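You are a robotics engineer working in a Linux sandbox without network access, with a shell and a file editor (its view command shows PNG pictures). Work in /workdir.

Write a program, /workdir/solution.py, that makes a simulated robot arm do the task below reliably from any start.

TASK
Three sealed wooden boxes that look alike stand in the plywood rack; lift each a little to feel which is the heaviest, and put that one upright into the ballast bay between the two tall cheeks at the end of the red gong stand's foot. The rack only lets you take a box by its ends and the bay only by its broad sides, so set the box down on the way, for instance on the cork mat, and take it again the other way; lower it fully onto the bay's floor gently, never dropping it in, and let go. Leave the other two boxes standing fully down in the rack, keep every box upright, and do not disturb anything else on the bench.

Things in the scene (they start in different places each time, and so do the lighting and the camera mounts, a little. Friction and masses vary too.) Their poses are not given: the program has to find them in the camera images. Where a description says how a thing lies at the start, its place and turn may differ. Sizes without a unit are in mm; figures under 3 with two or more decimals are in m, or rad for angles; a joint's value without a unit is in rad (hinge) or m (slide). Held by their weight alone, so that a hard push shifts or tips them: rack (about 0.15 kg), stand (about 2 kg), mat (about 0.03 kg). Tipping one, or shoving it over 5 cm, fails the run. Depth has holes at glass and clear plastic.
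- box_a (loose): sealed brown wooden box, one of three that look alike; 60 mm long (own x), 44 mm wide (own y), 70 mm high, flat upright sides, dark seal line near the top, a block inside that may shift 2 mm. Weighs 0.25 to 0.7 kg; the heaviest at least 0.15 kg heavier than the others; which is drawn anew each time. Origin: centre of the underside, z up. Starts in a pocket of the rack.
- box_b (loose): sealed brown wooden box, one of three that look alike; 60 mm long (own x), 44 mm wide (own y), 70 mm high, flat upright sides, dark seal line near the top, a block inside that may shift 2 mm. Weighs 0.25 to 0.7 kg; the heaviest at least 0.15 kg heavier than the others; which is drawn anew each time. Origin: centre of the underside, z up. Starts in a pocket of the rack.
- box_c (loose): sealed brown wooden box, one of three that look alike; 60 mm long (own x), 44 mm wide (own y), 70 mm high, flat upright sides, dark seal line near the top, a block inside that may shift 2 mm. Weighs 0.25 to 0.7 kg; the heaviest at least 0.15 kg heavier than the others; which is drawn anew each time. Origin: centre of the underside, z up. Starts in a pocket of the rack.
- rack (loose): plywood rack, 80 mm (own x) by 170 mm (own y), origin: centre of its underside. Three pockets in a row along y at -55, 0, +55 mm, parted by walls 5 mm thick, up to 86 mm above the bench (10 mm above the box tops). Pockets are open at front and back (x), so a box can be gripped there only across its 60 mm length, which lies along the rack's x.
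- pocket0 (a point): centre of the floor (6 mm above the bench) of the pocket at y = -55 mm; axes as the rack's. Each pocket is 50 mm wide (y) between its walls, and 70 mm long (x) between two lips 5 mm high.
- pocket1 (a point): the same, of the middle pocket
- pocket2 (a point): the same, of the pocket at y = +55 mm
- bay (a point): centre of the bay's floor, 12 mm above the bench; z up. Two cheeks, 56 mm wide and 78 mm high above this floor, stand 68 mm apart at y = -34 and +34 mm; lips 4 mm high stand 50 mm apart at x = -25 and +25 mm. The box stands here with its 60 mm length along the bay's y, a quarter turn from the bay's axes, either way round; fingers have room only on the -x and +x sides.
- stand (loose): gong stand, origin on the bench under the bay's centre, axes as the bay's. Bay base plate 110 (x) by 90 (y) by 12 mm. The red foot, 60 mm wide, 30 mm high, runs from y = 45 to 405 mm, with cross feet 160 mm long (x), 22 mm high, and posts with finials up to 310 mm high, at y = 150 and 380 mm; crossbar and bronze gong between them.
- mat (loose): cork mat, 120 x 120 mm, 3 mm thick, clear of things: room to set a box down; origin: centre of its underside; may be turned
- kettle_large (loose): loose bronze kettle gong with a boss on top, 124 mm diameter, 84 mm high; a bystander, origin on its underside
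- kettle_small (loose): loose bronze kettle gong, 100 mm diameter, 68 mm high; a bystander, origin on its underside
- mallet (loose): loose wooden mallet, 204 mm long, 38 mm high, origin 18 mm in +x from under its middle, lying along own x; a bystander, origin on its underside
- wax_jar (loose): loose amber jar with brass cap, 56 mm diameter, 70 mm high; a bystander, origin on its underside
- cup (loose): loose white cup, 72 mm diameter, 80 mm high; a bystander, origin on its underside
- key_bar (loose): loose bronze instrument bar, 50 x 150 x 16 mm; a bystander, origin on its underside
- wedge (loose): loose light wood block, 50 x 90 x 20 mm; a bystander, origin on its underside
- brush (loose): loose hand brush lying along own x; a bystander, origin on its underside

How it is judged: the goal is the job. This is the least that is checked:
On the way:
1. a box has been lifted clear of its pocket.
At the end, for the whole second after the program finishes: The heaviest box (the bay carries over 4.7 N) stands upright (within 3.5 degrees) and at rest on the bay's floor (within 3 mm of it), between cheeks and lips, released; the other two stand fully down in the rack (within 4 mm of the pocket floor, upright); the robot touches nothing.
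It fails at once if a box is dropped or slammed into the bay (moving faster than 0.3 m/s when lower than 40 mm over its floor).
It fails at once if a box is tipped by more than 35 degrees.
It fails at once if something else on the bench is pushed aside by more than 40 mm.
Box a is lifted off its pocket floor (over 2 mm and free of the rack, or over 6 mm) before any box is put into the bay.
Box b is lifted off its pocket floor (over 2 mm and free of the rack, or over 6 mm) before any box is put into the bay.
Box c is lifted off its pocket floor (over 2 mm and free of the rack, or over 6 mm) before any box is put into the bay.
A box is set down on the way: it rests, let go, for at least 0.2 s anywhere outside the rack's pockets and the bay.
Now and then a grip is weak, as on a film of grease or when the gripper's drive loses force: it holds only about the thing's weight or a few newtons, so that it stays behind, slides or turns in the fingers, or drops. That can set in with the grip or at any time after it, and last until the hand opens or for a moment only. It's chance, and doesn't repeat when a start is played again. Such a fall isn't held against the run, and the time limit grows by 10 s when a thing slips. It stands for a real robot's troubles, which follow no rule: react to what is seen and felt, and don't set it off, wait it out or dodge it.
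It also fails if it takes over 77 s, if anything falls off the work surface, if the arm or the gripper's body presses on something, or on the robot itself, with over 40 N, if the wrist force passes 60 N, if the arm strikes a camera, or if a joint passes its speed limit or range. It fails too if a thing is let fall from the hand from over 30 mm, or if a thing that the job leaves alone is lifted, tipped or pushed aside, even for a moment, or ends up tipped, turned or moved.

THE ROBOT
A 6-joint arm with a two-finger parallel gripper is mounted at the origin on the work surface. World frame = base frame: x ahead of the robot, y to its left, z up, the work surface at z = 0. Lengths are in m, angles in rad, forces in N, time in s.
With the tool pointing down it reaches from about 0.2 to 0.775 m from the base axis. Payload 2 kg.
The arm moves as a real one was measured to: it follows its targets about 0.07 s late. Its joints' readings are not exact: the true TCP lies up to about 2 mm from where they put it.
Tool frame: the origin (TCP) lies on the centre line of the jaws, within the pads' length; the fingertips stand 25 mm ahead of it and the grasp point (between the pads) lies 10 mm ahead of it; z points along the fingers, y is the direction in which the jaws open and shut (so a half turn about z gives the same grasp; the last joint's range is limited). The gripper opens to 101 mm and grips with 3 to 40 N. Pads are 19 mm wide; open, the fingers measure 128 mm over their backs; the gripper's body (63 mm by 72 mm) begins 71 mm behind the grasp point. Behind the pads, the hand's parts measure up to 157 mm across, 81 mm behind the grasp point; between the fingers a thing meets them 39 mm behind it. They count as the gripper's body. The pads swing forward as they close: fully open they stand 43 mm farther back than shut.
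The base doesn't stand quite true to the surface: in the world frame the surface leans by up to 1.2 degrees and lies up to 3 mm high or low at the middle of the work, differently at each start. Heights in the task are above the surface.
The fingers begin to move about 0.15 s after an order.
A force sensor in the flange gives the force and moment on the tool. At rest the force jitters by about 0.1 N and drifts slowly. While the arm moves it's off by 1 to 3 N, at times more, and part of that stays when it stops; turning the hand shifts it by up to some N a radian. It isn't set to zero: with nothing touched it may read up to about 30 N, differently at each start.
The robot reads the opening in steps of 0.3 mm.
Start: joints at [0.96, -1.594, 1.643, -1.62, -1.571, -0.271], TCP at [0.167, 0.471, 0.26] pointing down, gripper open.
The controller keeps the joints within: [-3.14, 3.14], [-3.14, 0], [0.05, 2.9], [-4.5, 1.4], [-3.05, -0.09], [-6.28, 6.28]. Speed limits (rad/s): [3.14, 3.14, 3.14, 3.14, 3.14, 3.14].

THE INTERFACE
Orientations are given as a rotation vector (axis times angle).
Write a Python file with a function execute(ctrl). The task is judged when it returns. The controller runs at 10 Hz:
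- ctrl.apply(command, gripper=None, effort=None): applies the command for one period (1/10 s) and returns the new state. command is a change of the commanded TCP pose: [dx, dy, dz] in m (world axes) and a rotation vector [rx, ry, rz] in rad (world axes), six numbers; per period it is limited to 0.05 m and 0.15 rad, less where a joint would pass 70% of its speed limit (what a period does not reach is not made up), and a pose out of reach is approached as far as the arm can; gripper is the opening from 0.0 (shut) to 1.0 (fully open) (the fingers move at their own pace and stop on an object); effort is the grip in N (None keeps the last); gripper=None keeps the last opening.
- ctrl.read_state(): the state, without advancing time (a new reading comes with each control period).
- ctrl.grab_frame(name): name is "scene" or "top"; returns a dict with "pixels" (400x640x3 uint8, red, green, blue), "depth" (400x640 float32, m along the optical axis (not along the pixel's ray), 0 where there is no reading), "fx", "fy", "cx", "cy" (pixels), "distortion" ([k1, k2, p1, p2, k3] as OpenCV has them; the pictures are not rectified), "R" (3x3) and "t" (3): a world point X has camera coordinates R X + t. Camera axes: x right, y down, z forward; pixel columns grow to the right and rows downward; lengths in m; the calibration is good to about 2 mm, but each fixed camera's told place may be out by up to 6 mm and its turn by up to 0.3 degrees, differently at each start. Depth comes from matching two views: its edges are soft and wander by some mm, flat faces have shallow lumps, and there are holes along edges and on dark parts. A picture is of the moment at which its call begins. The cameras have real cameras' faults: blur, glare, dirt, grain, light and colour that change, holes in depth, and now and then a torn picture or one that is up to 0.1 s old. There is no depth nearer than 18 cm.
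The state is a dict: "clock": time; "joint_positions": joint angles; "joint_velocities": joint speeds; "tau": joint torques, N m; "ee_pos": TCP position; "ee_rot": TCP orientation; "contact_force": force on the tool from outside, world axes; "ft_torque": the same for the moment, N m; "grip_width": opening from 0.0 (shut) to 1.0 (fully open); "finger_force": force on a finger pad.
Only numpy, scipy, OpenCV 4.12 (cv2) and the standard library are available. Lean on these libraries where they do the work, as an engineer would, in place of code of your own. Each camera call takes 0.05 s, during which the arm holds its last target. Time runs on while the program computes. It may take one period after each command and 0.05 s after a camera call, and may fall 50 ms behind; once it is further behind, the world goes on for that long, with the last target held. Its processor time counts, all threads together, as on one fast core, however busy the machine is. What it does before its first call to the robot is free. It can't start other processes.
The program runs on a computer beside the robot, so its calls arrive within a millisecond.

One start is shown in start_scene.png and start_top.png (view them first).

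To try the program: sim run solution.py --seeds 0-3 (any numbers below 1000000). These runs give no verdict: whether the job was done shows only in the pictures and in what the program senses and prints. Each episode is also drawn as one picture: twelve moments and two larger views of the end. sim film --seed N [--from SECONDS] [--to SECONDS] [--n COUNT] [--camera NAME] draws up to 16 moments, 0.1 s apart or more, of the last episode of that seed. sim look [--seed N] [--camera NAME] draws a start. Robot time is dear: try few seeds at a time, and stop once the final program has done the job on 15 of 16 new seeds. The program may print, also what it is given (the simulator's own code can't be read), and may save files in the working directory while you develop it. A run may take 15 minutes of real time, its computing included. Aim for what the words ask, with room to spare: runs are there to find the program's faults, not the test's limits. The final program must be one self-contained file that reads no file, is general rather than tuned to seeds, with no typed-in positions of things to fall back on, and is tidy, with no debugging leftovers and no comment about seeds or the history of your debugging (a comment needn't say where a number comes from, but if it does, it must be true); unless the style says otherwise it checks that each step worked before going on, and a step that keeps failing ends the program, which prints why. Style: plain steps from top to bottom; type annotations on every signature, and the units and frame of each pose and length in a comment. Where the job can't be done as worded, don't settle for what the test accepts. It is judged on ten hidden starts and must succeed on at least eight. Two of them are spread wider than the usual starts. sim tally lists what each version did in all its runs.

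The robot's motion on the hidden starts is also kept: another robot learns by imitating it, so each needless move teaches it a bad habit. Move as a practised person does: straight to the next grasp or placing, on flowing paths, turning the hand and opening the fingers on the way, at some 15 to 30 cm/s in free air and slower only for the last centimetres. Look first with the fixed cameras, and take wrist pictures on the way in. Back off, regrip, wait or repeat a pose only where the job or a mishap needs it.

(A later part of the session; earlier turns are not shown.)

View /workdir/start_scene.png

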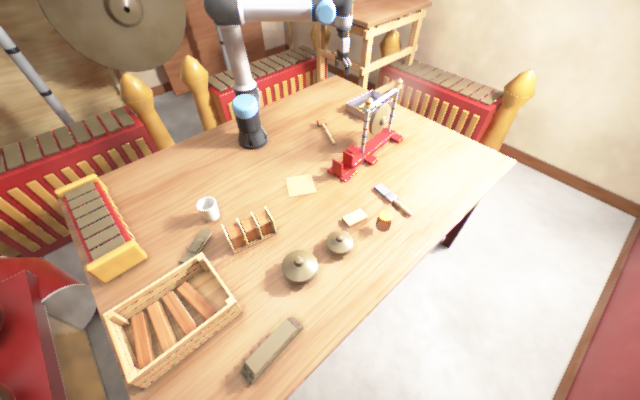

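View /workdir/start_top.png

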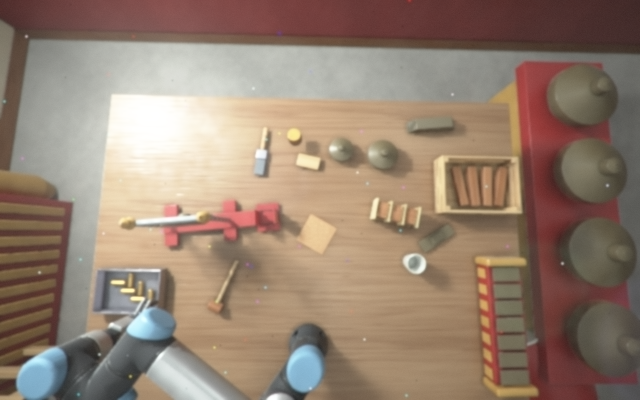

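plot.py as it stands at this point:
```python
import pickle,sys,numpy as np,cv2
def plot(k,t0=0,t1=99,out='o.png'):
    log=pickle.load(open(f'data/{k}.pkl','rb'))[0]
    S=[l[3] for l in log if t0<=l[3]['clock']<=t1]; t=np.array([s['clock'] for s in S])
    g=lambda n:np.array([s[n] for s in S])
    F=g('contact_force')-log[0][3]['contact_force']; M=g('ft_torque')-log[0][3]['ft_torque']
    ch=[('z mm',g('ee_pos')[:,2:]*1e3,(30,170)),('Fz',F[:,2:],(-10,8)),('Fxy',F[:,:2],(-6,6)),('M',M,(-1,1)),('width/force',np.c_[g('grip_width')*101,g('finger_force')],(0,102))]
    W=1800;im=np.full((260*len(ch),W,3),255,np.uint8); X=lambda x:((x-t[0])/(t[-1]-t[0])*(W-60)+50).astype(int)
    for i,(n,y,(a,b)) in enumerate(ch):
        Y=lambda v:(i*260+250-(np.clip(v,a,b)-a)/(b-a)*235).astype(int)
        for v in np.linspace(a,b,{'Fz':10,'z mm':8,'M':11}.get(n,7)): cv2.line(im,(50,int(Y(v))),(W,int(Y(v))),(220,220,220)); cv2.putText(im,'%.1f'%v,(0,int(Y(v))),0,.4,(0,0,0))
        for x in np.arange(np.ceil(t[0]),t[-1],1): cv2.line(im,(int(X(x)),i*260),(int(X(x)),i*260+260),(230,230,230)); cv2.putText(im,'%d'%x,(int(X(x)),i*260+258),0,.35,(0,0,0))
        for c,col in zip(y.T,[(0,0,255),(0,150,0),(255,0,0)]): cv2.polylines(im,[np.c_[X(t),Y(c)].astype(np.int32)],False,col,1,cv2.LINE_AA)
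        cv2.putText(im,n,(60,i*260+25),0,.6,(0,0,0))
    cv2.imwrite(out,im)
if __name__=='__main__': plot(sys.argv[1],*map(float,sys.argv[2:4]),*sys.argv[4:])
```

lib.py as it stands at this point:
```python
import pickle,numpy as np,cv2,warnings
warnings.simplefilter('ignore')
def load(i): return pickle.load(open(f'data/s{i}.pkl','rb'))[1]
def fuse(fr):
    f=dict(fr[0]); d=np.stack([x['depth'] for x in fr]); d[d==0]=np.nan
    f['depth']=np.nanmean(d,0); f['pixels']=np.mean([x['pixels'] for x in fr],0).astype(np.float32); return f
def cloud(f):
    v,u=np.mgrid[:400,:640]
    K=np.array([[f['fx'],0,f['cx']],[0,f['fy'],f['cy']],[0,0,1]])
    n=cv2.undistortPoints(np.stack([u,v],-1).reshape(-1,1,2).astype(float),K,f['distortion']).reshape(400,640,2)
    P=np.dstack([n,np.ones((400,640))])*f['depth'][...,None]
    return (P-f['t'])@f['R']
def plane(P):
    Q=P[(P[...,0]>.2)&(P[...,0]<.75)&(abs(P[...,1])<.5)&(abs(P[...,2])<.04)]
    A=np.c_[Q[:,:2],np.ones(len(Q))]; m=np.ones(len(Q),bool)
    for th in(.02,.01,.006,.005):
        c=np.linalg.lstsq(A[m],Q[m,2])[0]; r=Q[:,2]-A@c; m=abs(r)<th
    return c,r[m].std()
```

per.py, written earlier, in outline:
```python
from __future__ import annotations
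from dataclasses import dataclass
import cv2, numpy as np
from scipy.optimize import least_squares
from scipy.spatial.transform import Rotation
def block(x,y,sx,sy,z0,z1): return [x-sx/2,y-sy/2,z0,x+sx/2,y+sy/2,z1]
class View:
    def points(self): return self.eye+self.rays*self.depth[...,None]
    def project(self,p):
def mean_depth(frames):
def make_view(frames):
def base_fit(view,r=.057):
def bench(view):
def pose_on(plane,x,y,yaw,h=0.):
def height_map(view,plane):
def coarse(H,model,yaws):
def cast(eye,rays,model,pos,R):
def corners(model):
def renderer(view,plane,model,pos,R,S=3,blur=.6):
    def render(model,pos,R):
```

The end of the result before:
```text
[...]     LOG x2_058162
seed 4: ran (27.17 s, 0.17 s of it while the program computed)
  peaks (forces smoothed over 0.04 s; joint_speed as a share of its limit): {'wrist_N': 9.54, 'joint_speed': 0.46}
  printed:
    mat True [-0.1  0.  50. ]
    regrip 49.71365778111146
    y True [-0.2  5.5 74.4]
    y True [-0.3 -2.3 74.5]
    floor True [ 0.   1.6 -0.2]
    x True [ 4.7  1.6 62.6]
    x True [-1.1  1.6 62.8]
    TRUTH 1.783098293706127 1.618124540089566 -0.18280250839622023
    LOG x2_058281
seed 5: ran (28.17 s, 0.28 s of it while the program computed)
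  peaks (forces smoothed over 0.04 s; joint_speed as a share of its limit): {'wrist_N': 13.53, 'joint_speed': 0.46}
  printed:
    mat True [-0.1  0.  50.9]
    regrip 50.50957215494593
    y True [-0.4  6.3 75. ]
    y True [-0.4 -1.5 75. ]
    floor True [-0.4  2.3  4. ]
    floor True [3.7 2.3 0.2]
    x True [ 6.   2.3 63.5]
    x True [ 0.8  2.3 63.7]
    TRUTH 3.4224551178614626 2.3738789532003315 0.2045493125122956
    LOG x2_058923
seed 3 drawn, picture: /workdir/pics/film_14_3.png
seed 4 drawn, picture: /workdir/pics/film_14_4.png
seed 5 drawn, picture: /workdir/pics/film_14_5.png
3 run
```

```bash
cd /workdir; python plot.py x2_044994 8 41 o.png; python plot.py x2_058162 4 27 o2.png
cat >> lib.py <<'E'
import glob
def episode(k):
    log,notes=pickle.load(open(f'data/{k}.pkl','rb')); fr=[]
    for f in sorted(glob.glob(f'data/{k}.f*')): fr+=pickle.load(open(f,'rb'))
    return log,notes,fr
E
cat > v4.py <<'E'
from lib import *
from per import *
rows=[]
for k in('x2_044994','x2_058162','x2_058281','x2_058923'):
    log,N,fr=episode(k); row=[]
    for a in(15,18,21):
        v=make_view([f[2] for f in fr[a:a+3]]); p=fr[a][1]['ee_pos']; u,w=v.project(p-[0,0,.03]).astype(int)
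        sl=np.s_[w-30:w+30,u-25:u+25]; h=v.points()[...,2]
        im=cv2.applyColorMap(np.clip(np.nan_to_num(h)/.25*255,0,255).astype(np.uint8),cv2.COLORMAP_TURBO)
        row+=[cv2.resize(x[sl],None,fx=6,fy=6,interpolation=cv2.INTER_NEAREST) for x in(v.colour[...,::-1].astype(np.uint8),im)]
    rows.append(np.hstack(row))
cv2.imwrite('o3.png',np.vstack(rows))
E
python v4.py
```

View /workdir/o.png

View /workdir/o2.png

View /workdir/o3.png

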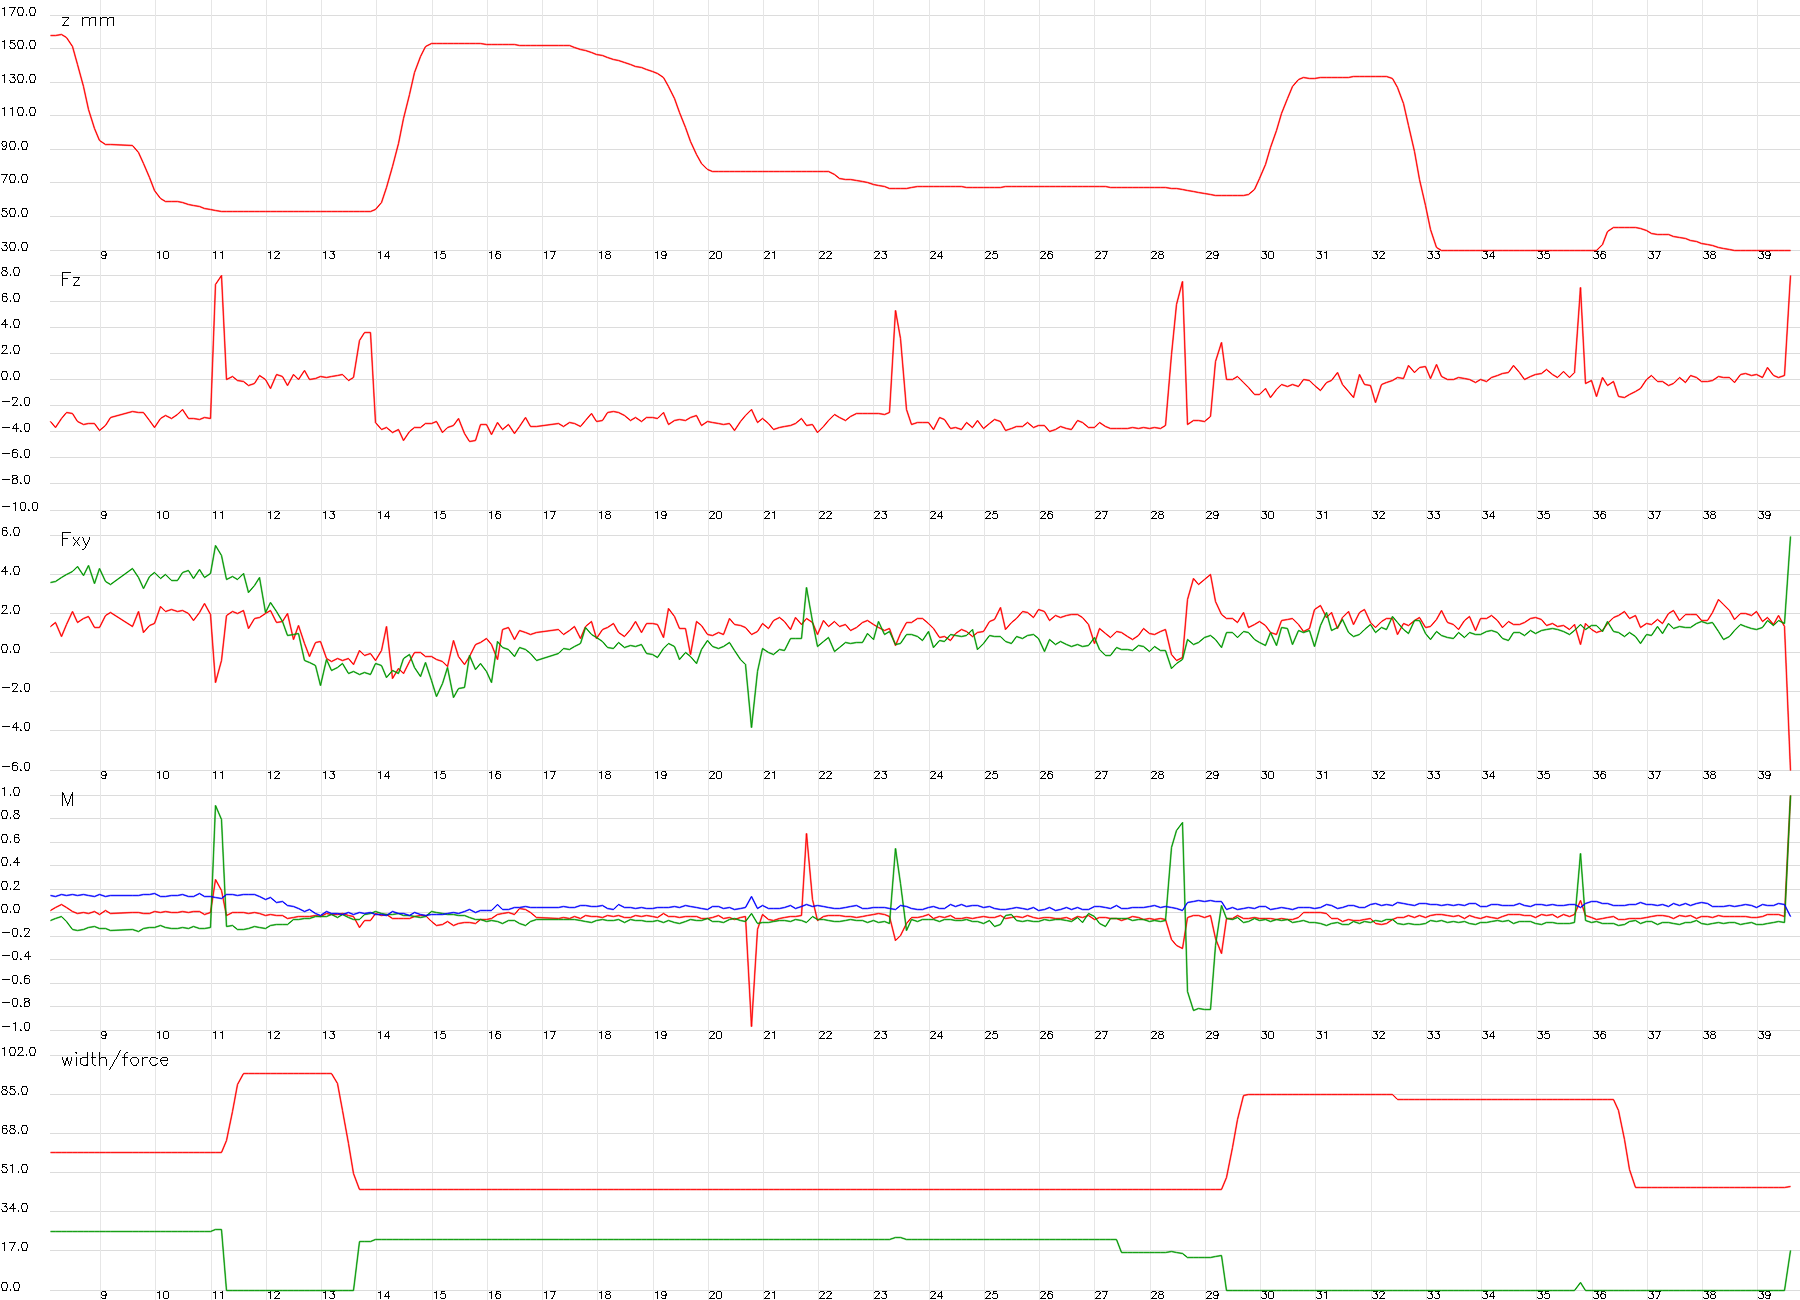

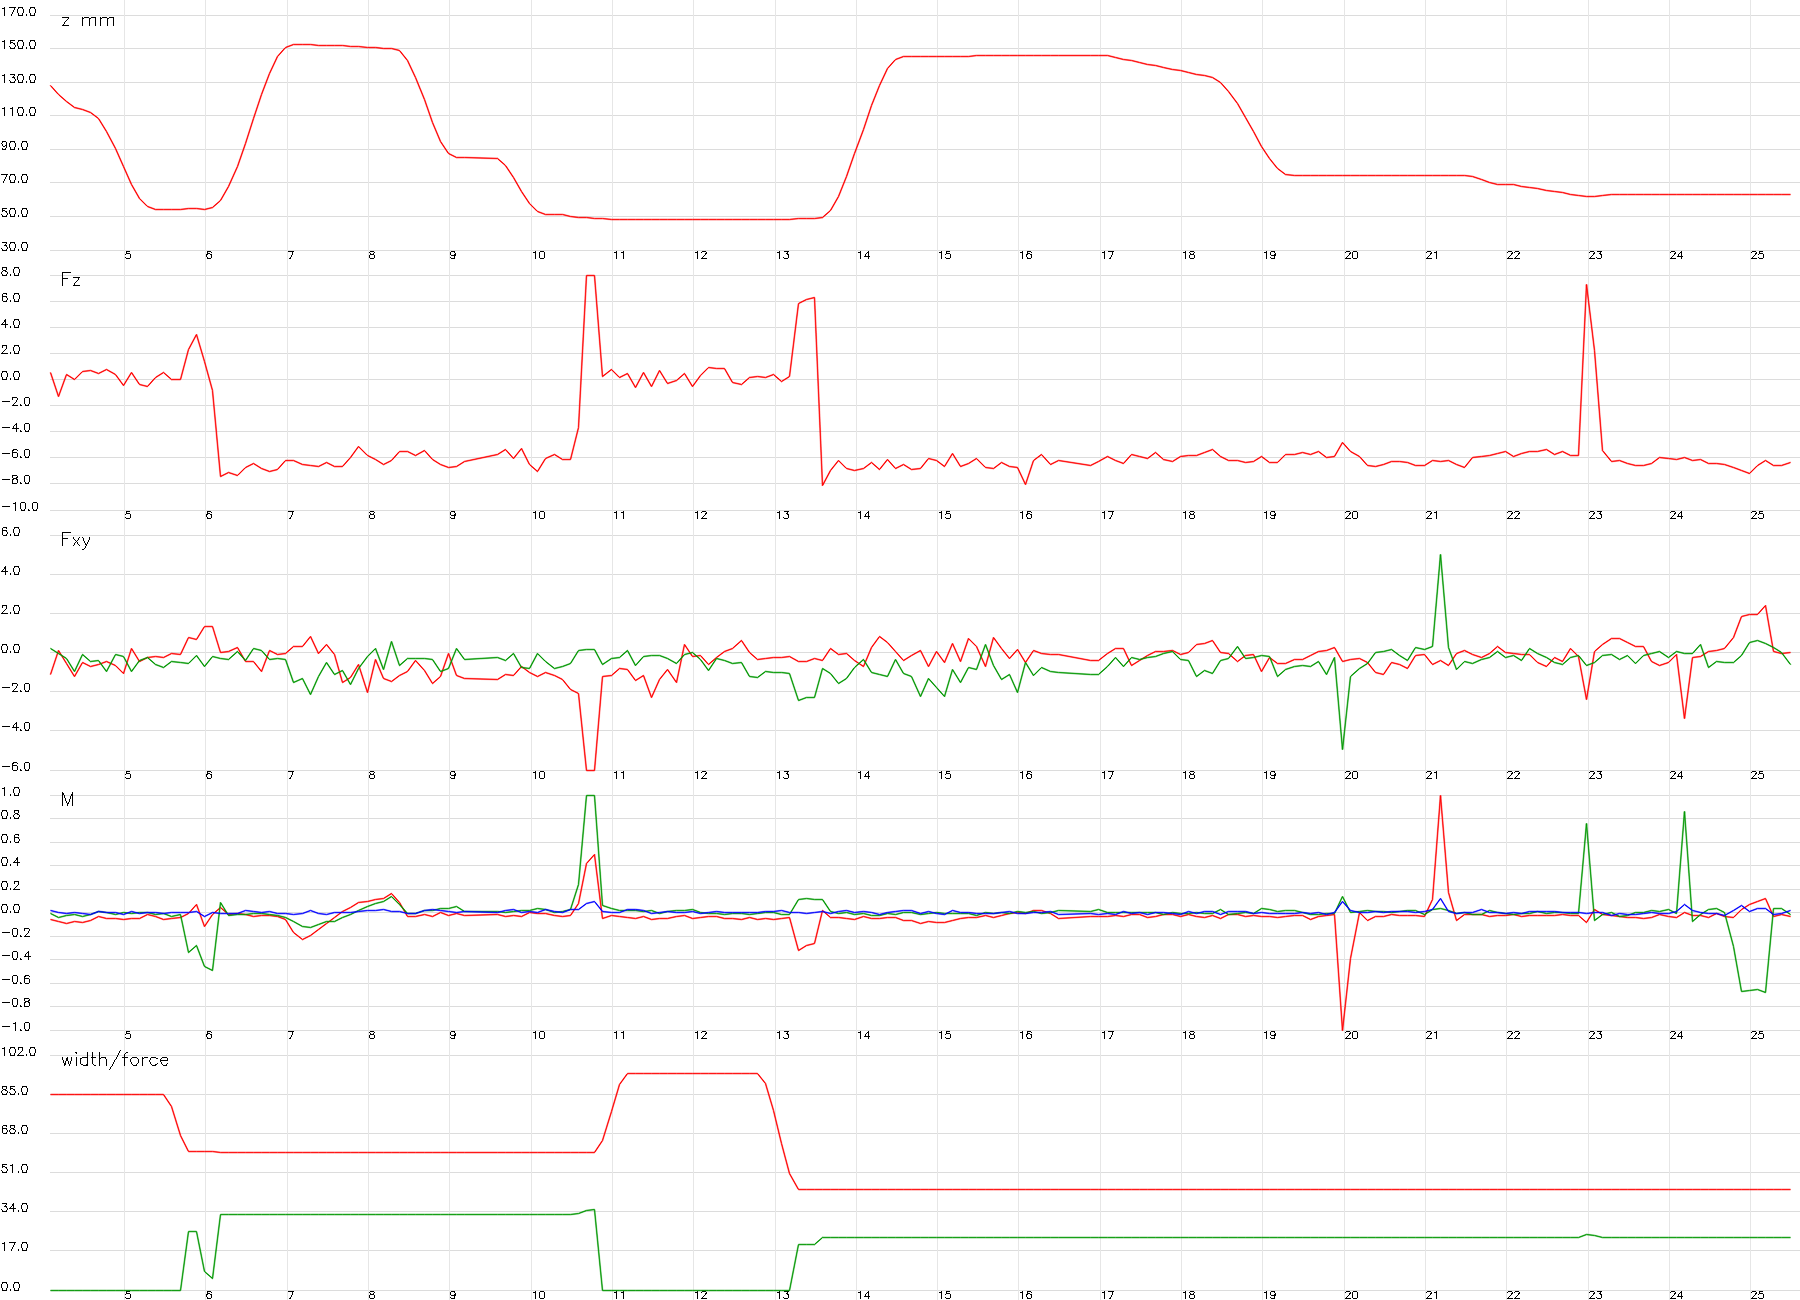

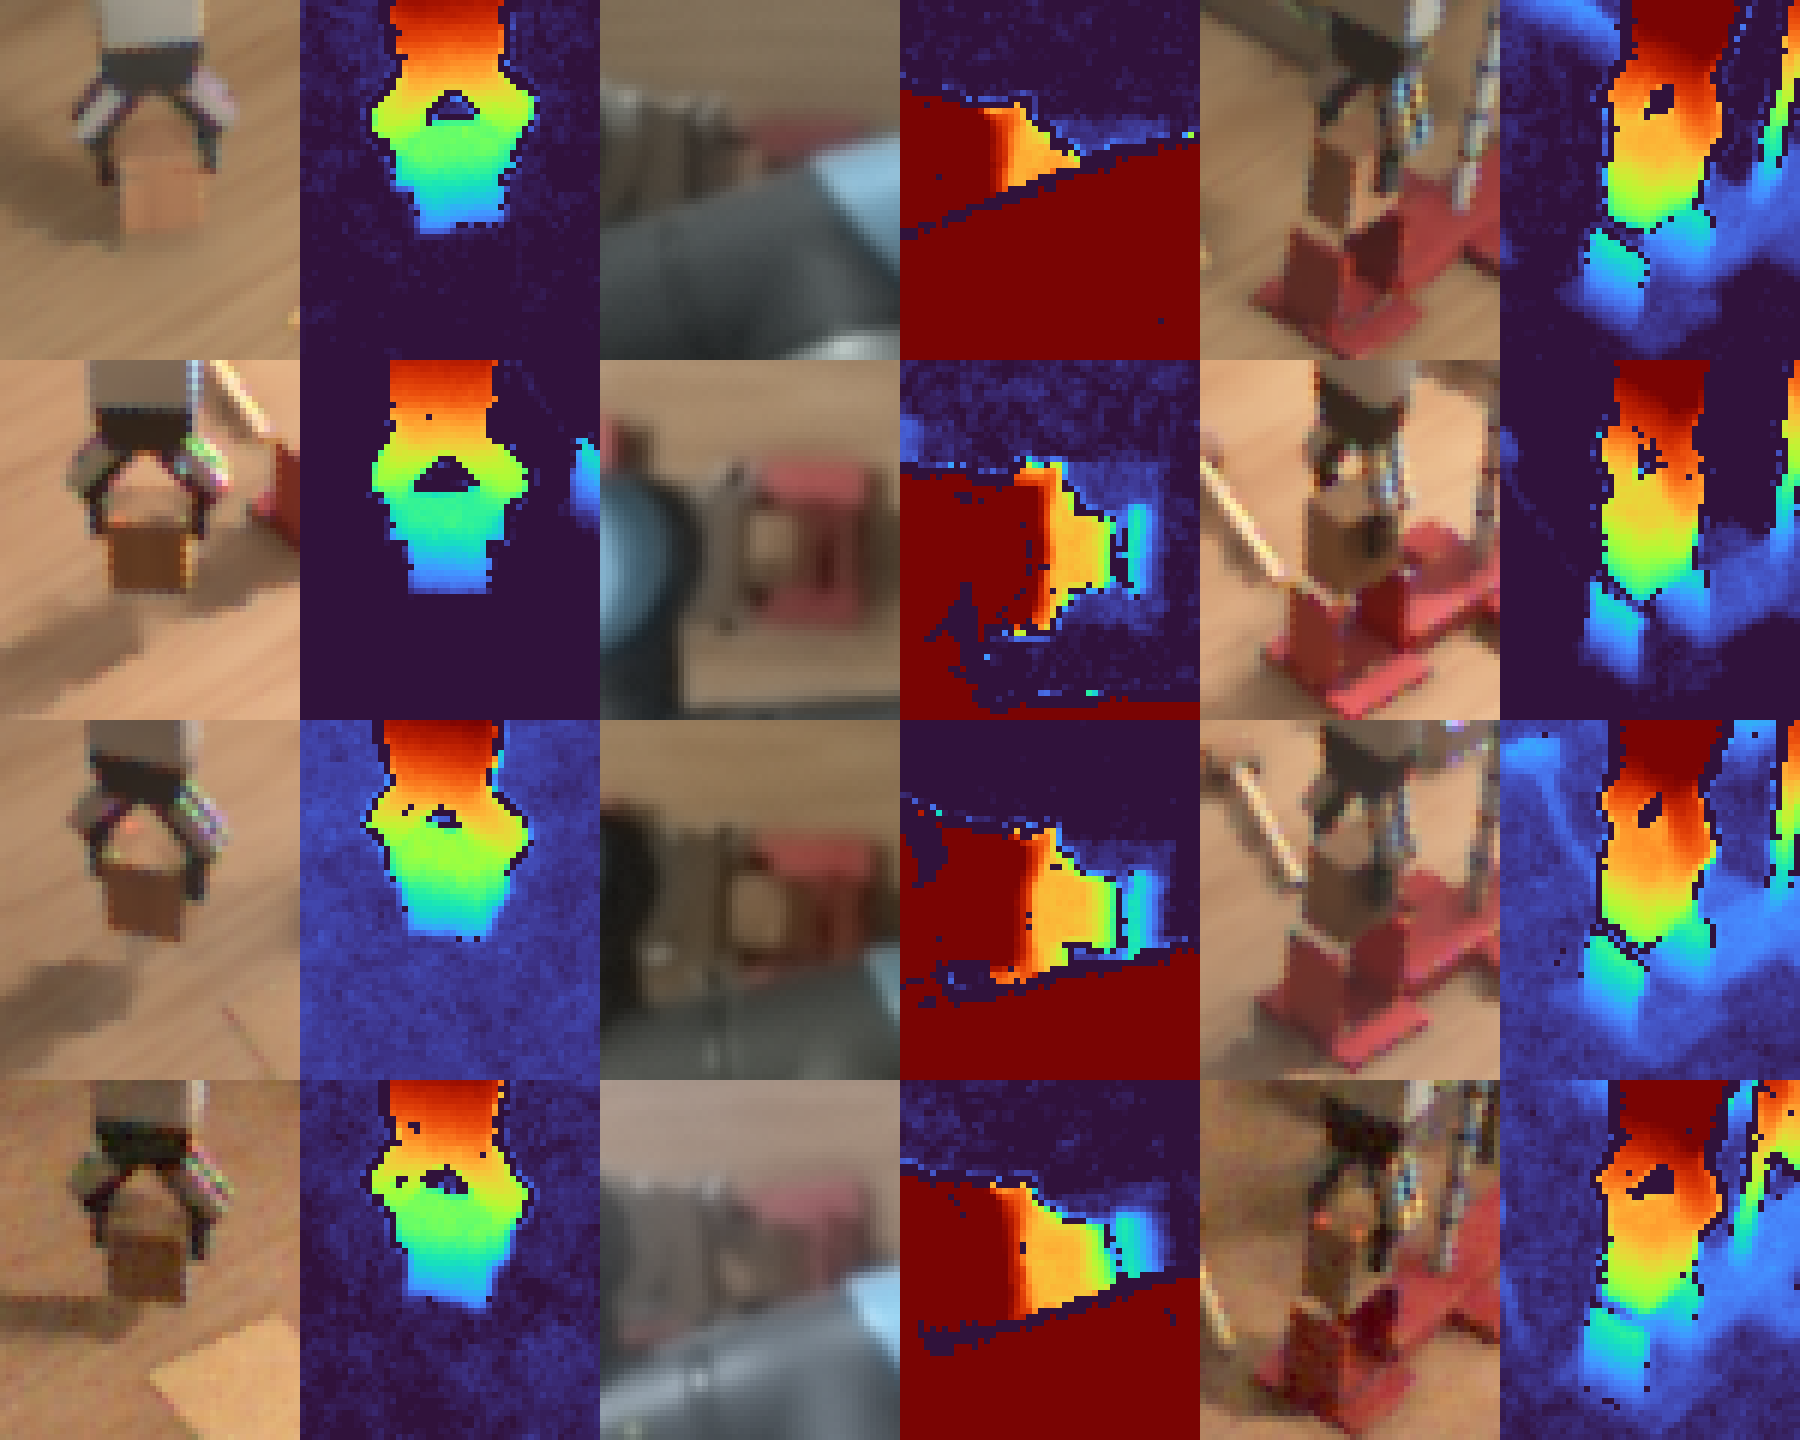

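```bash
cd /workdir; cat > t2.py <<'E'
from lib import episode
from per import *
np.set_printoptions(precision=1,suppress=True,linewidth=200)
TR={'x2_044994':(3.3,.3,-1.6),'x2_058162':(.35,-.8,.4),'x2_058281':(1.8,1.6,-.2),'x2_058923':(3.4,2.4,.2)}
ims=[]
def fit(D,f,n):
    st=np.eye(n)*.001
    jac=lambda q:np.stack([(f(q+s)-f(q-s))/.002 for s in st],1)
    return least_squares(f,np.zeros(n),jac,loss='cauchy',f_scale=.008,x_scale=.003,max_nfev=15,ftol=1e-4).x
for k,tr in TR.items():
    log,N,fr=episode(k); print(k,'truth',tr)
    p0,R0=pose_on(N['plane'],*N['stand'])
    for n,a,b in(('top',0,18),('scene',6,21)):
        v=make_view([f[2] for f in fr[a:a+6]]); raw=v.eye.copy(); c,top,r,_=base_fit(v); v.eye=v.eye-[*c,top-.2285]; P=bench(v)
        q=refine(v,P,STAND,N['stand'])[0]; p,R=pose_on(P,*q)
        print('  ',n,'abs',(p-p0)@R0*1e3,'base',c*1e3,round(r*1e3,1))
        if n=='top': continue
        w=make_view([f[2] for f in fr[b:b+3]]); w.eye=v.eye
        tcp=(fr[b][1]['ee_pos']-p0)@R0; bot=tcp-[0,0,N['zg']]
        HB=np.array([block(0,0,44,60,0,70),block(27,0,10,18,32,75),block(-27,0,10,18,32,75)])/1000
        D,render=renderer(w,P,np.array([block(0,0,60,70,0,160)])/1000,p,R)
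        Pw=(w.points()-p)@R
        ok=np.isfinite(D)
        mk=lambda d:np.vstack([STAND+np.tile(d[3:],2),HB+np.tile(bot+d[:3],2)])
        d=fit(D,lambda d:(render(mk(np.r_[d,0,0,0]),p,R)-D)[ok],3)
        d2=fit(D,lambda d:(render(mk(d),p,R)-D)[ok],6)
        print('   rel',-d*1e3,'local',(d2[3:]-d2[:3])*1e3,d2[3:]*1e3)
        im=np.clip(128+np.nan_to_num(render(mk(d2),p,R)-D)*4000,0,255).astype(np.uint8); im=cv2.resize(im,None,fx=8,fy=8,interpolation=0)
        b=np.zeros((500,350),np.uint8); b[:im.shape[0],:im.shape[1]]=im[:500,:350]; ims.append(b)
cv2.imwrite('o.png',np.hstack(ims))
E
python t2.py
```

View /workdir/o.png

```text
x2_044994 truth (3.3, 0.3, -1.6)
   top abs [-0.  -0.1  0.1] base [-1.9  8.3] 55.7
   scene abs [ 0.8  0.3 -0.1] base [1.8 0.4] 55.6
   rel [ 3.7  1.  -4.2] local [ 4.3  2.3 -6. ] [ 0.2  1.3 -2.2]
x2_058162 truth (0.35, -0.8, 0.4)
   top abs [-0.9 -2.3  0.1] base [ 2.4 -4.1] 56.6
   scene abs [ 0.2  2.4 -0.1] base [-3.1 -1.9] 53.3
   rel [-0.7  2.6 -1.7] local [-1.   2.7 -2.5] [-0.5  0.2 -1.1]
x2_058281 truth (1.8, 1.6, -0.2)
   top abs [ 0.5 -1.  -1. ] base [-2.6  3. ] 56.3
   scene abs [-1.3  1.2  1. ] base [ 0.3 -3.6] 57.3
   rel [ 2.3  2.7 -0.9] local [ 1.7  4.1 -3.5] [-0.6  0.9 -0.9]
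x2_058923 truth (3.4, 2.4, 0.2)
   top abs [ 2.5 -0.7  0.5] base [0.1 3.7] 56.8
   scene abs [-3.2  0.8 -0.5] base [ 4.1 -4.7] 58.1
   rel [ 0.5  1.9 -0.6] local [ 0.1  2.9 -1.5] [-0.5  1.  -1.2]
```

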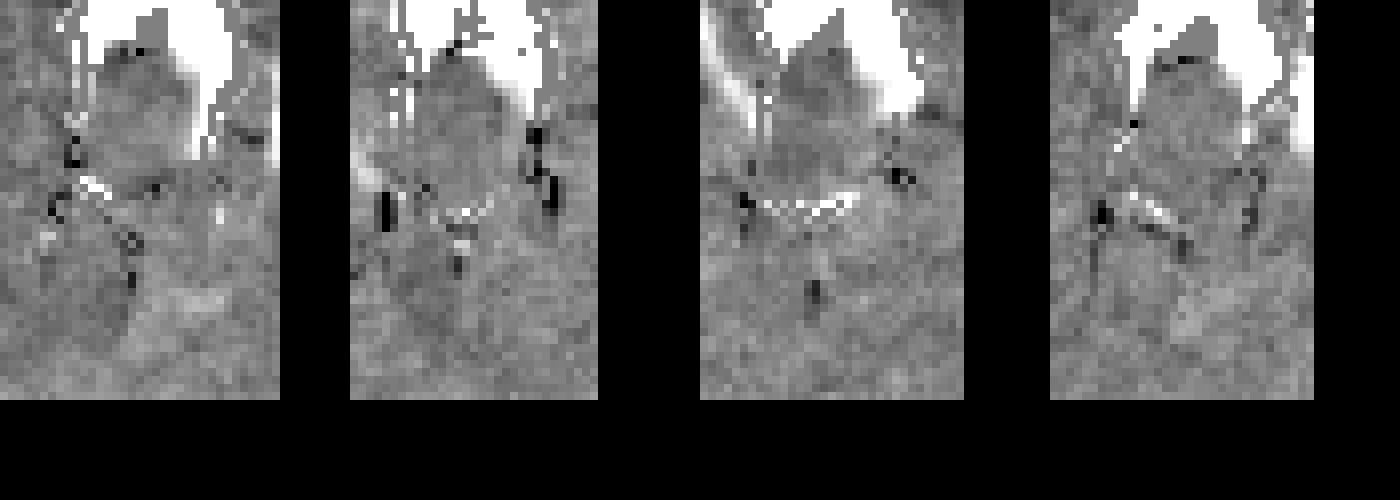

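```bash
cd /workdir; cat > t3.py <<'E'
from lib import load
from per import *
np.set_printoptions(precision=1,suppress=True,linewidth=200)
rows=[];res=[]
for i in range(8):
    F=load(i); V={n:make_view(F[n]) for n in('top','scene')}; P={}; row=[]
    for n,v in V.items():
        c,top,r,k=base_fit(v); v.eye=v.eye-[*c,top-.2285]; P[n]=bench(v)
        g=np.stack(np.mgrid[.75:.3:-.004,.3:-.3:-.004],-1); g=np.dstack([g,g@P[n][:2]+P[n][2]]); uv=v.project(g).astype(np.float32)
        col=cv2.remap(v.colour,uv,None,1); p=v.points(); h=cv2.remap((p[...,2]-p[...,:2]@P[n][:2]-P[n][2]).astype(np.float32),uv,None,1)
        L=np.log(col+4)
        for f,s in((L.mean(2),400),(L[...,0]-L[...,2],1000),(cv2.GaussianBlur(np.clip(np.nan_to_num(h),-.01,.01),(0,0),2),25000)):
            row.append(cv2.resize(np.clip(128+(f-np.median(f))*s,0,255).astype(np.uint8),None,fx=2,fy=2))
    rows.append(np.hstack(row))
    H=height_map(V['top'],P['top']); g2,c2=coarse(H,STAND,np.radians(np.arange(-20,20,5)));g1,c2=coarse(H,RACK,np.radians(np.arange(-20,20,5)))
    o=[]
    for n in V:
      for b in(.01,.4,.6,.8): o.append(refine(V[n],P[n],RACK,g1,blur=b)[1]*1e3)
    for n in V:
      for t in(5,6,8,10):
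        S=STAND.copy(); S[1:3]=np.array([block(0,s*(34+t/2),56,t,0,90) for s in(-1,1)])/1e3; o.append(refine(V[n],P[n],S,g2,blur=.5)[1]*1e3)
    res.append(o)
print(np.sum(res,0).reshape(4,4))
cv2.imwrite('o.png',np.vstack(rows))
E
python t3.py
```

View /workdir/o.png

```text
[[ 169.1  156.2  125.5  122.6]
 [ 299.9  287.   263.8  270.4]
 [1419.2 1420.3 1437.7 1462.4]
 [2001.6 2002.  2012.8 2031.5]]
```

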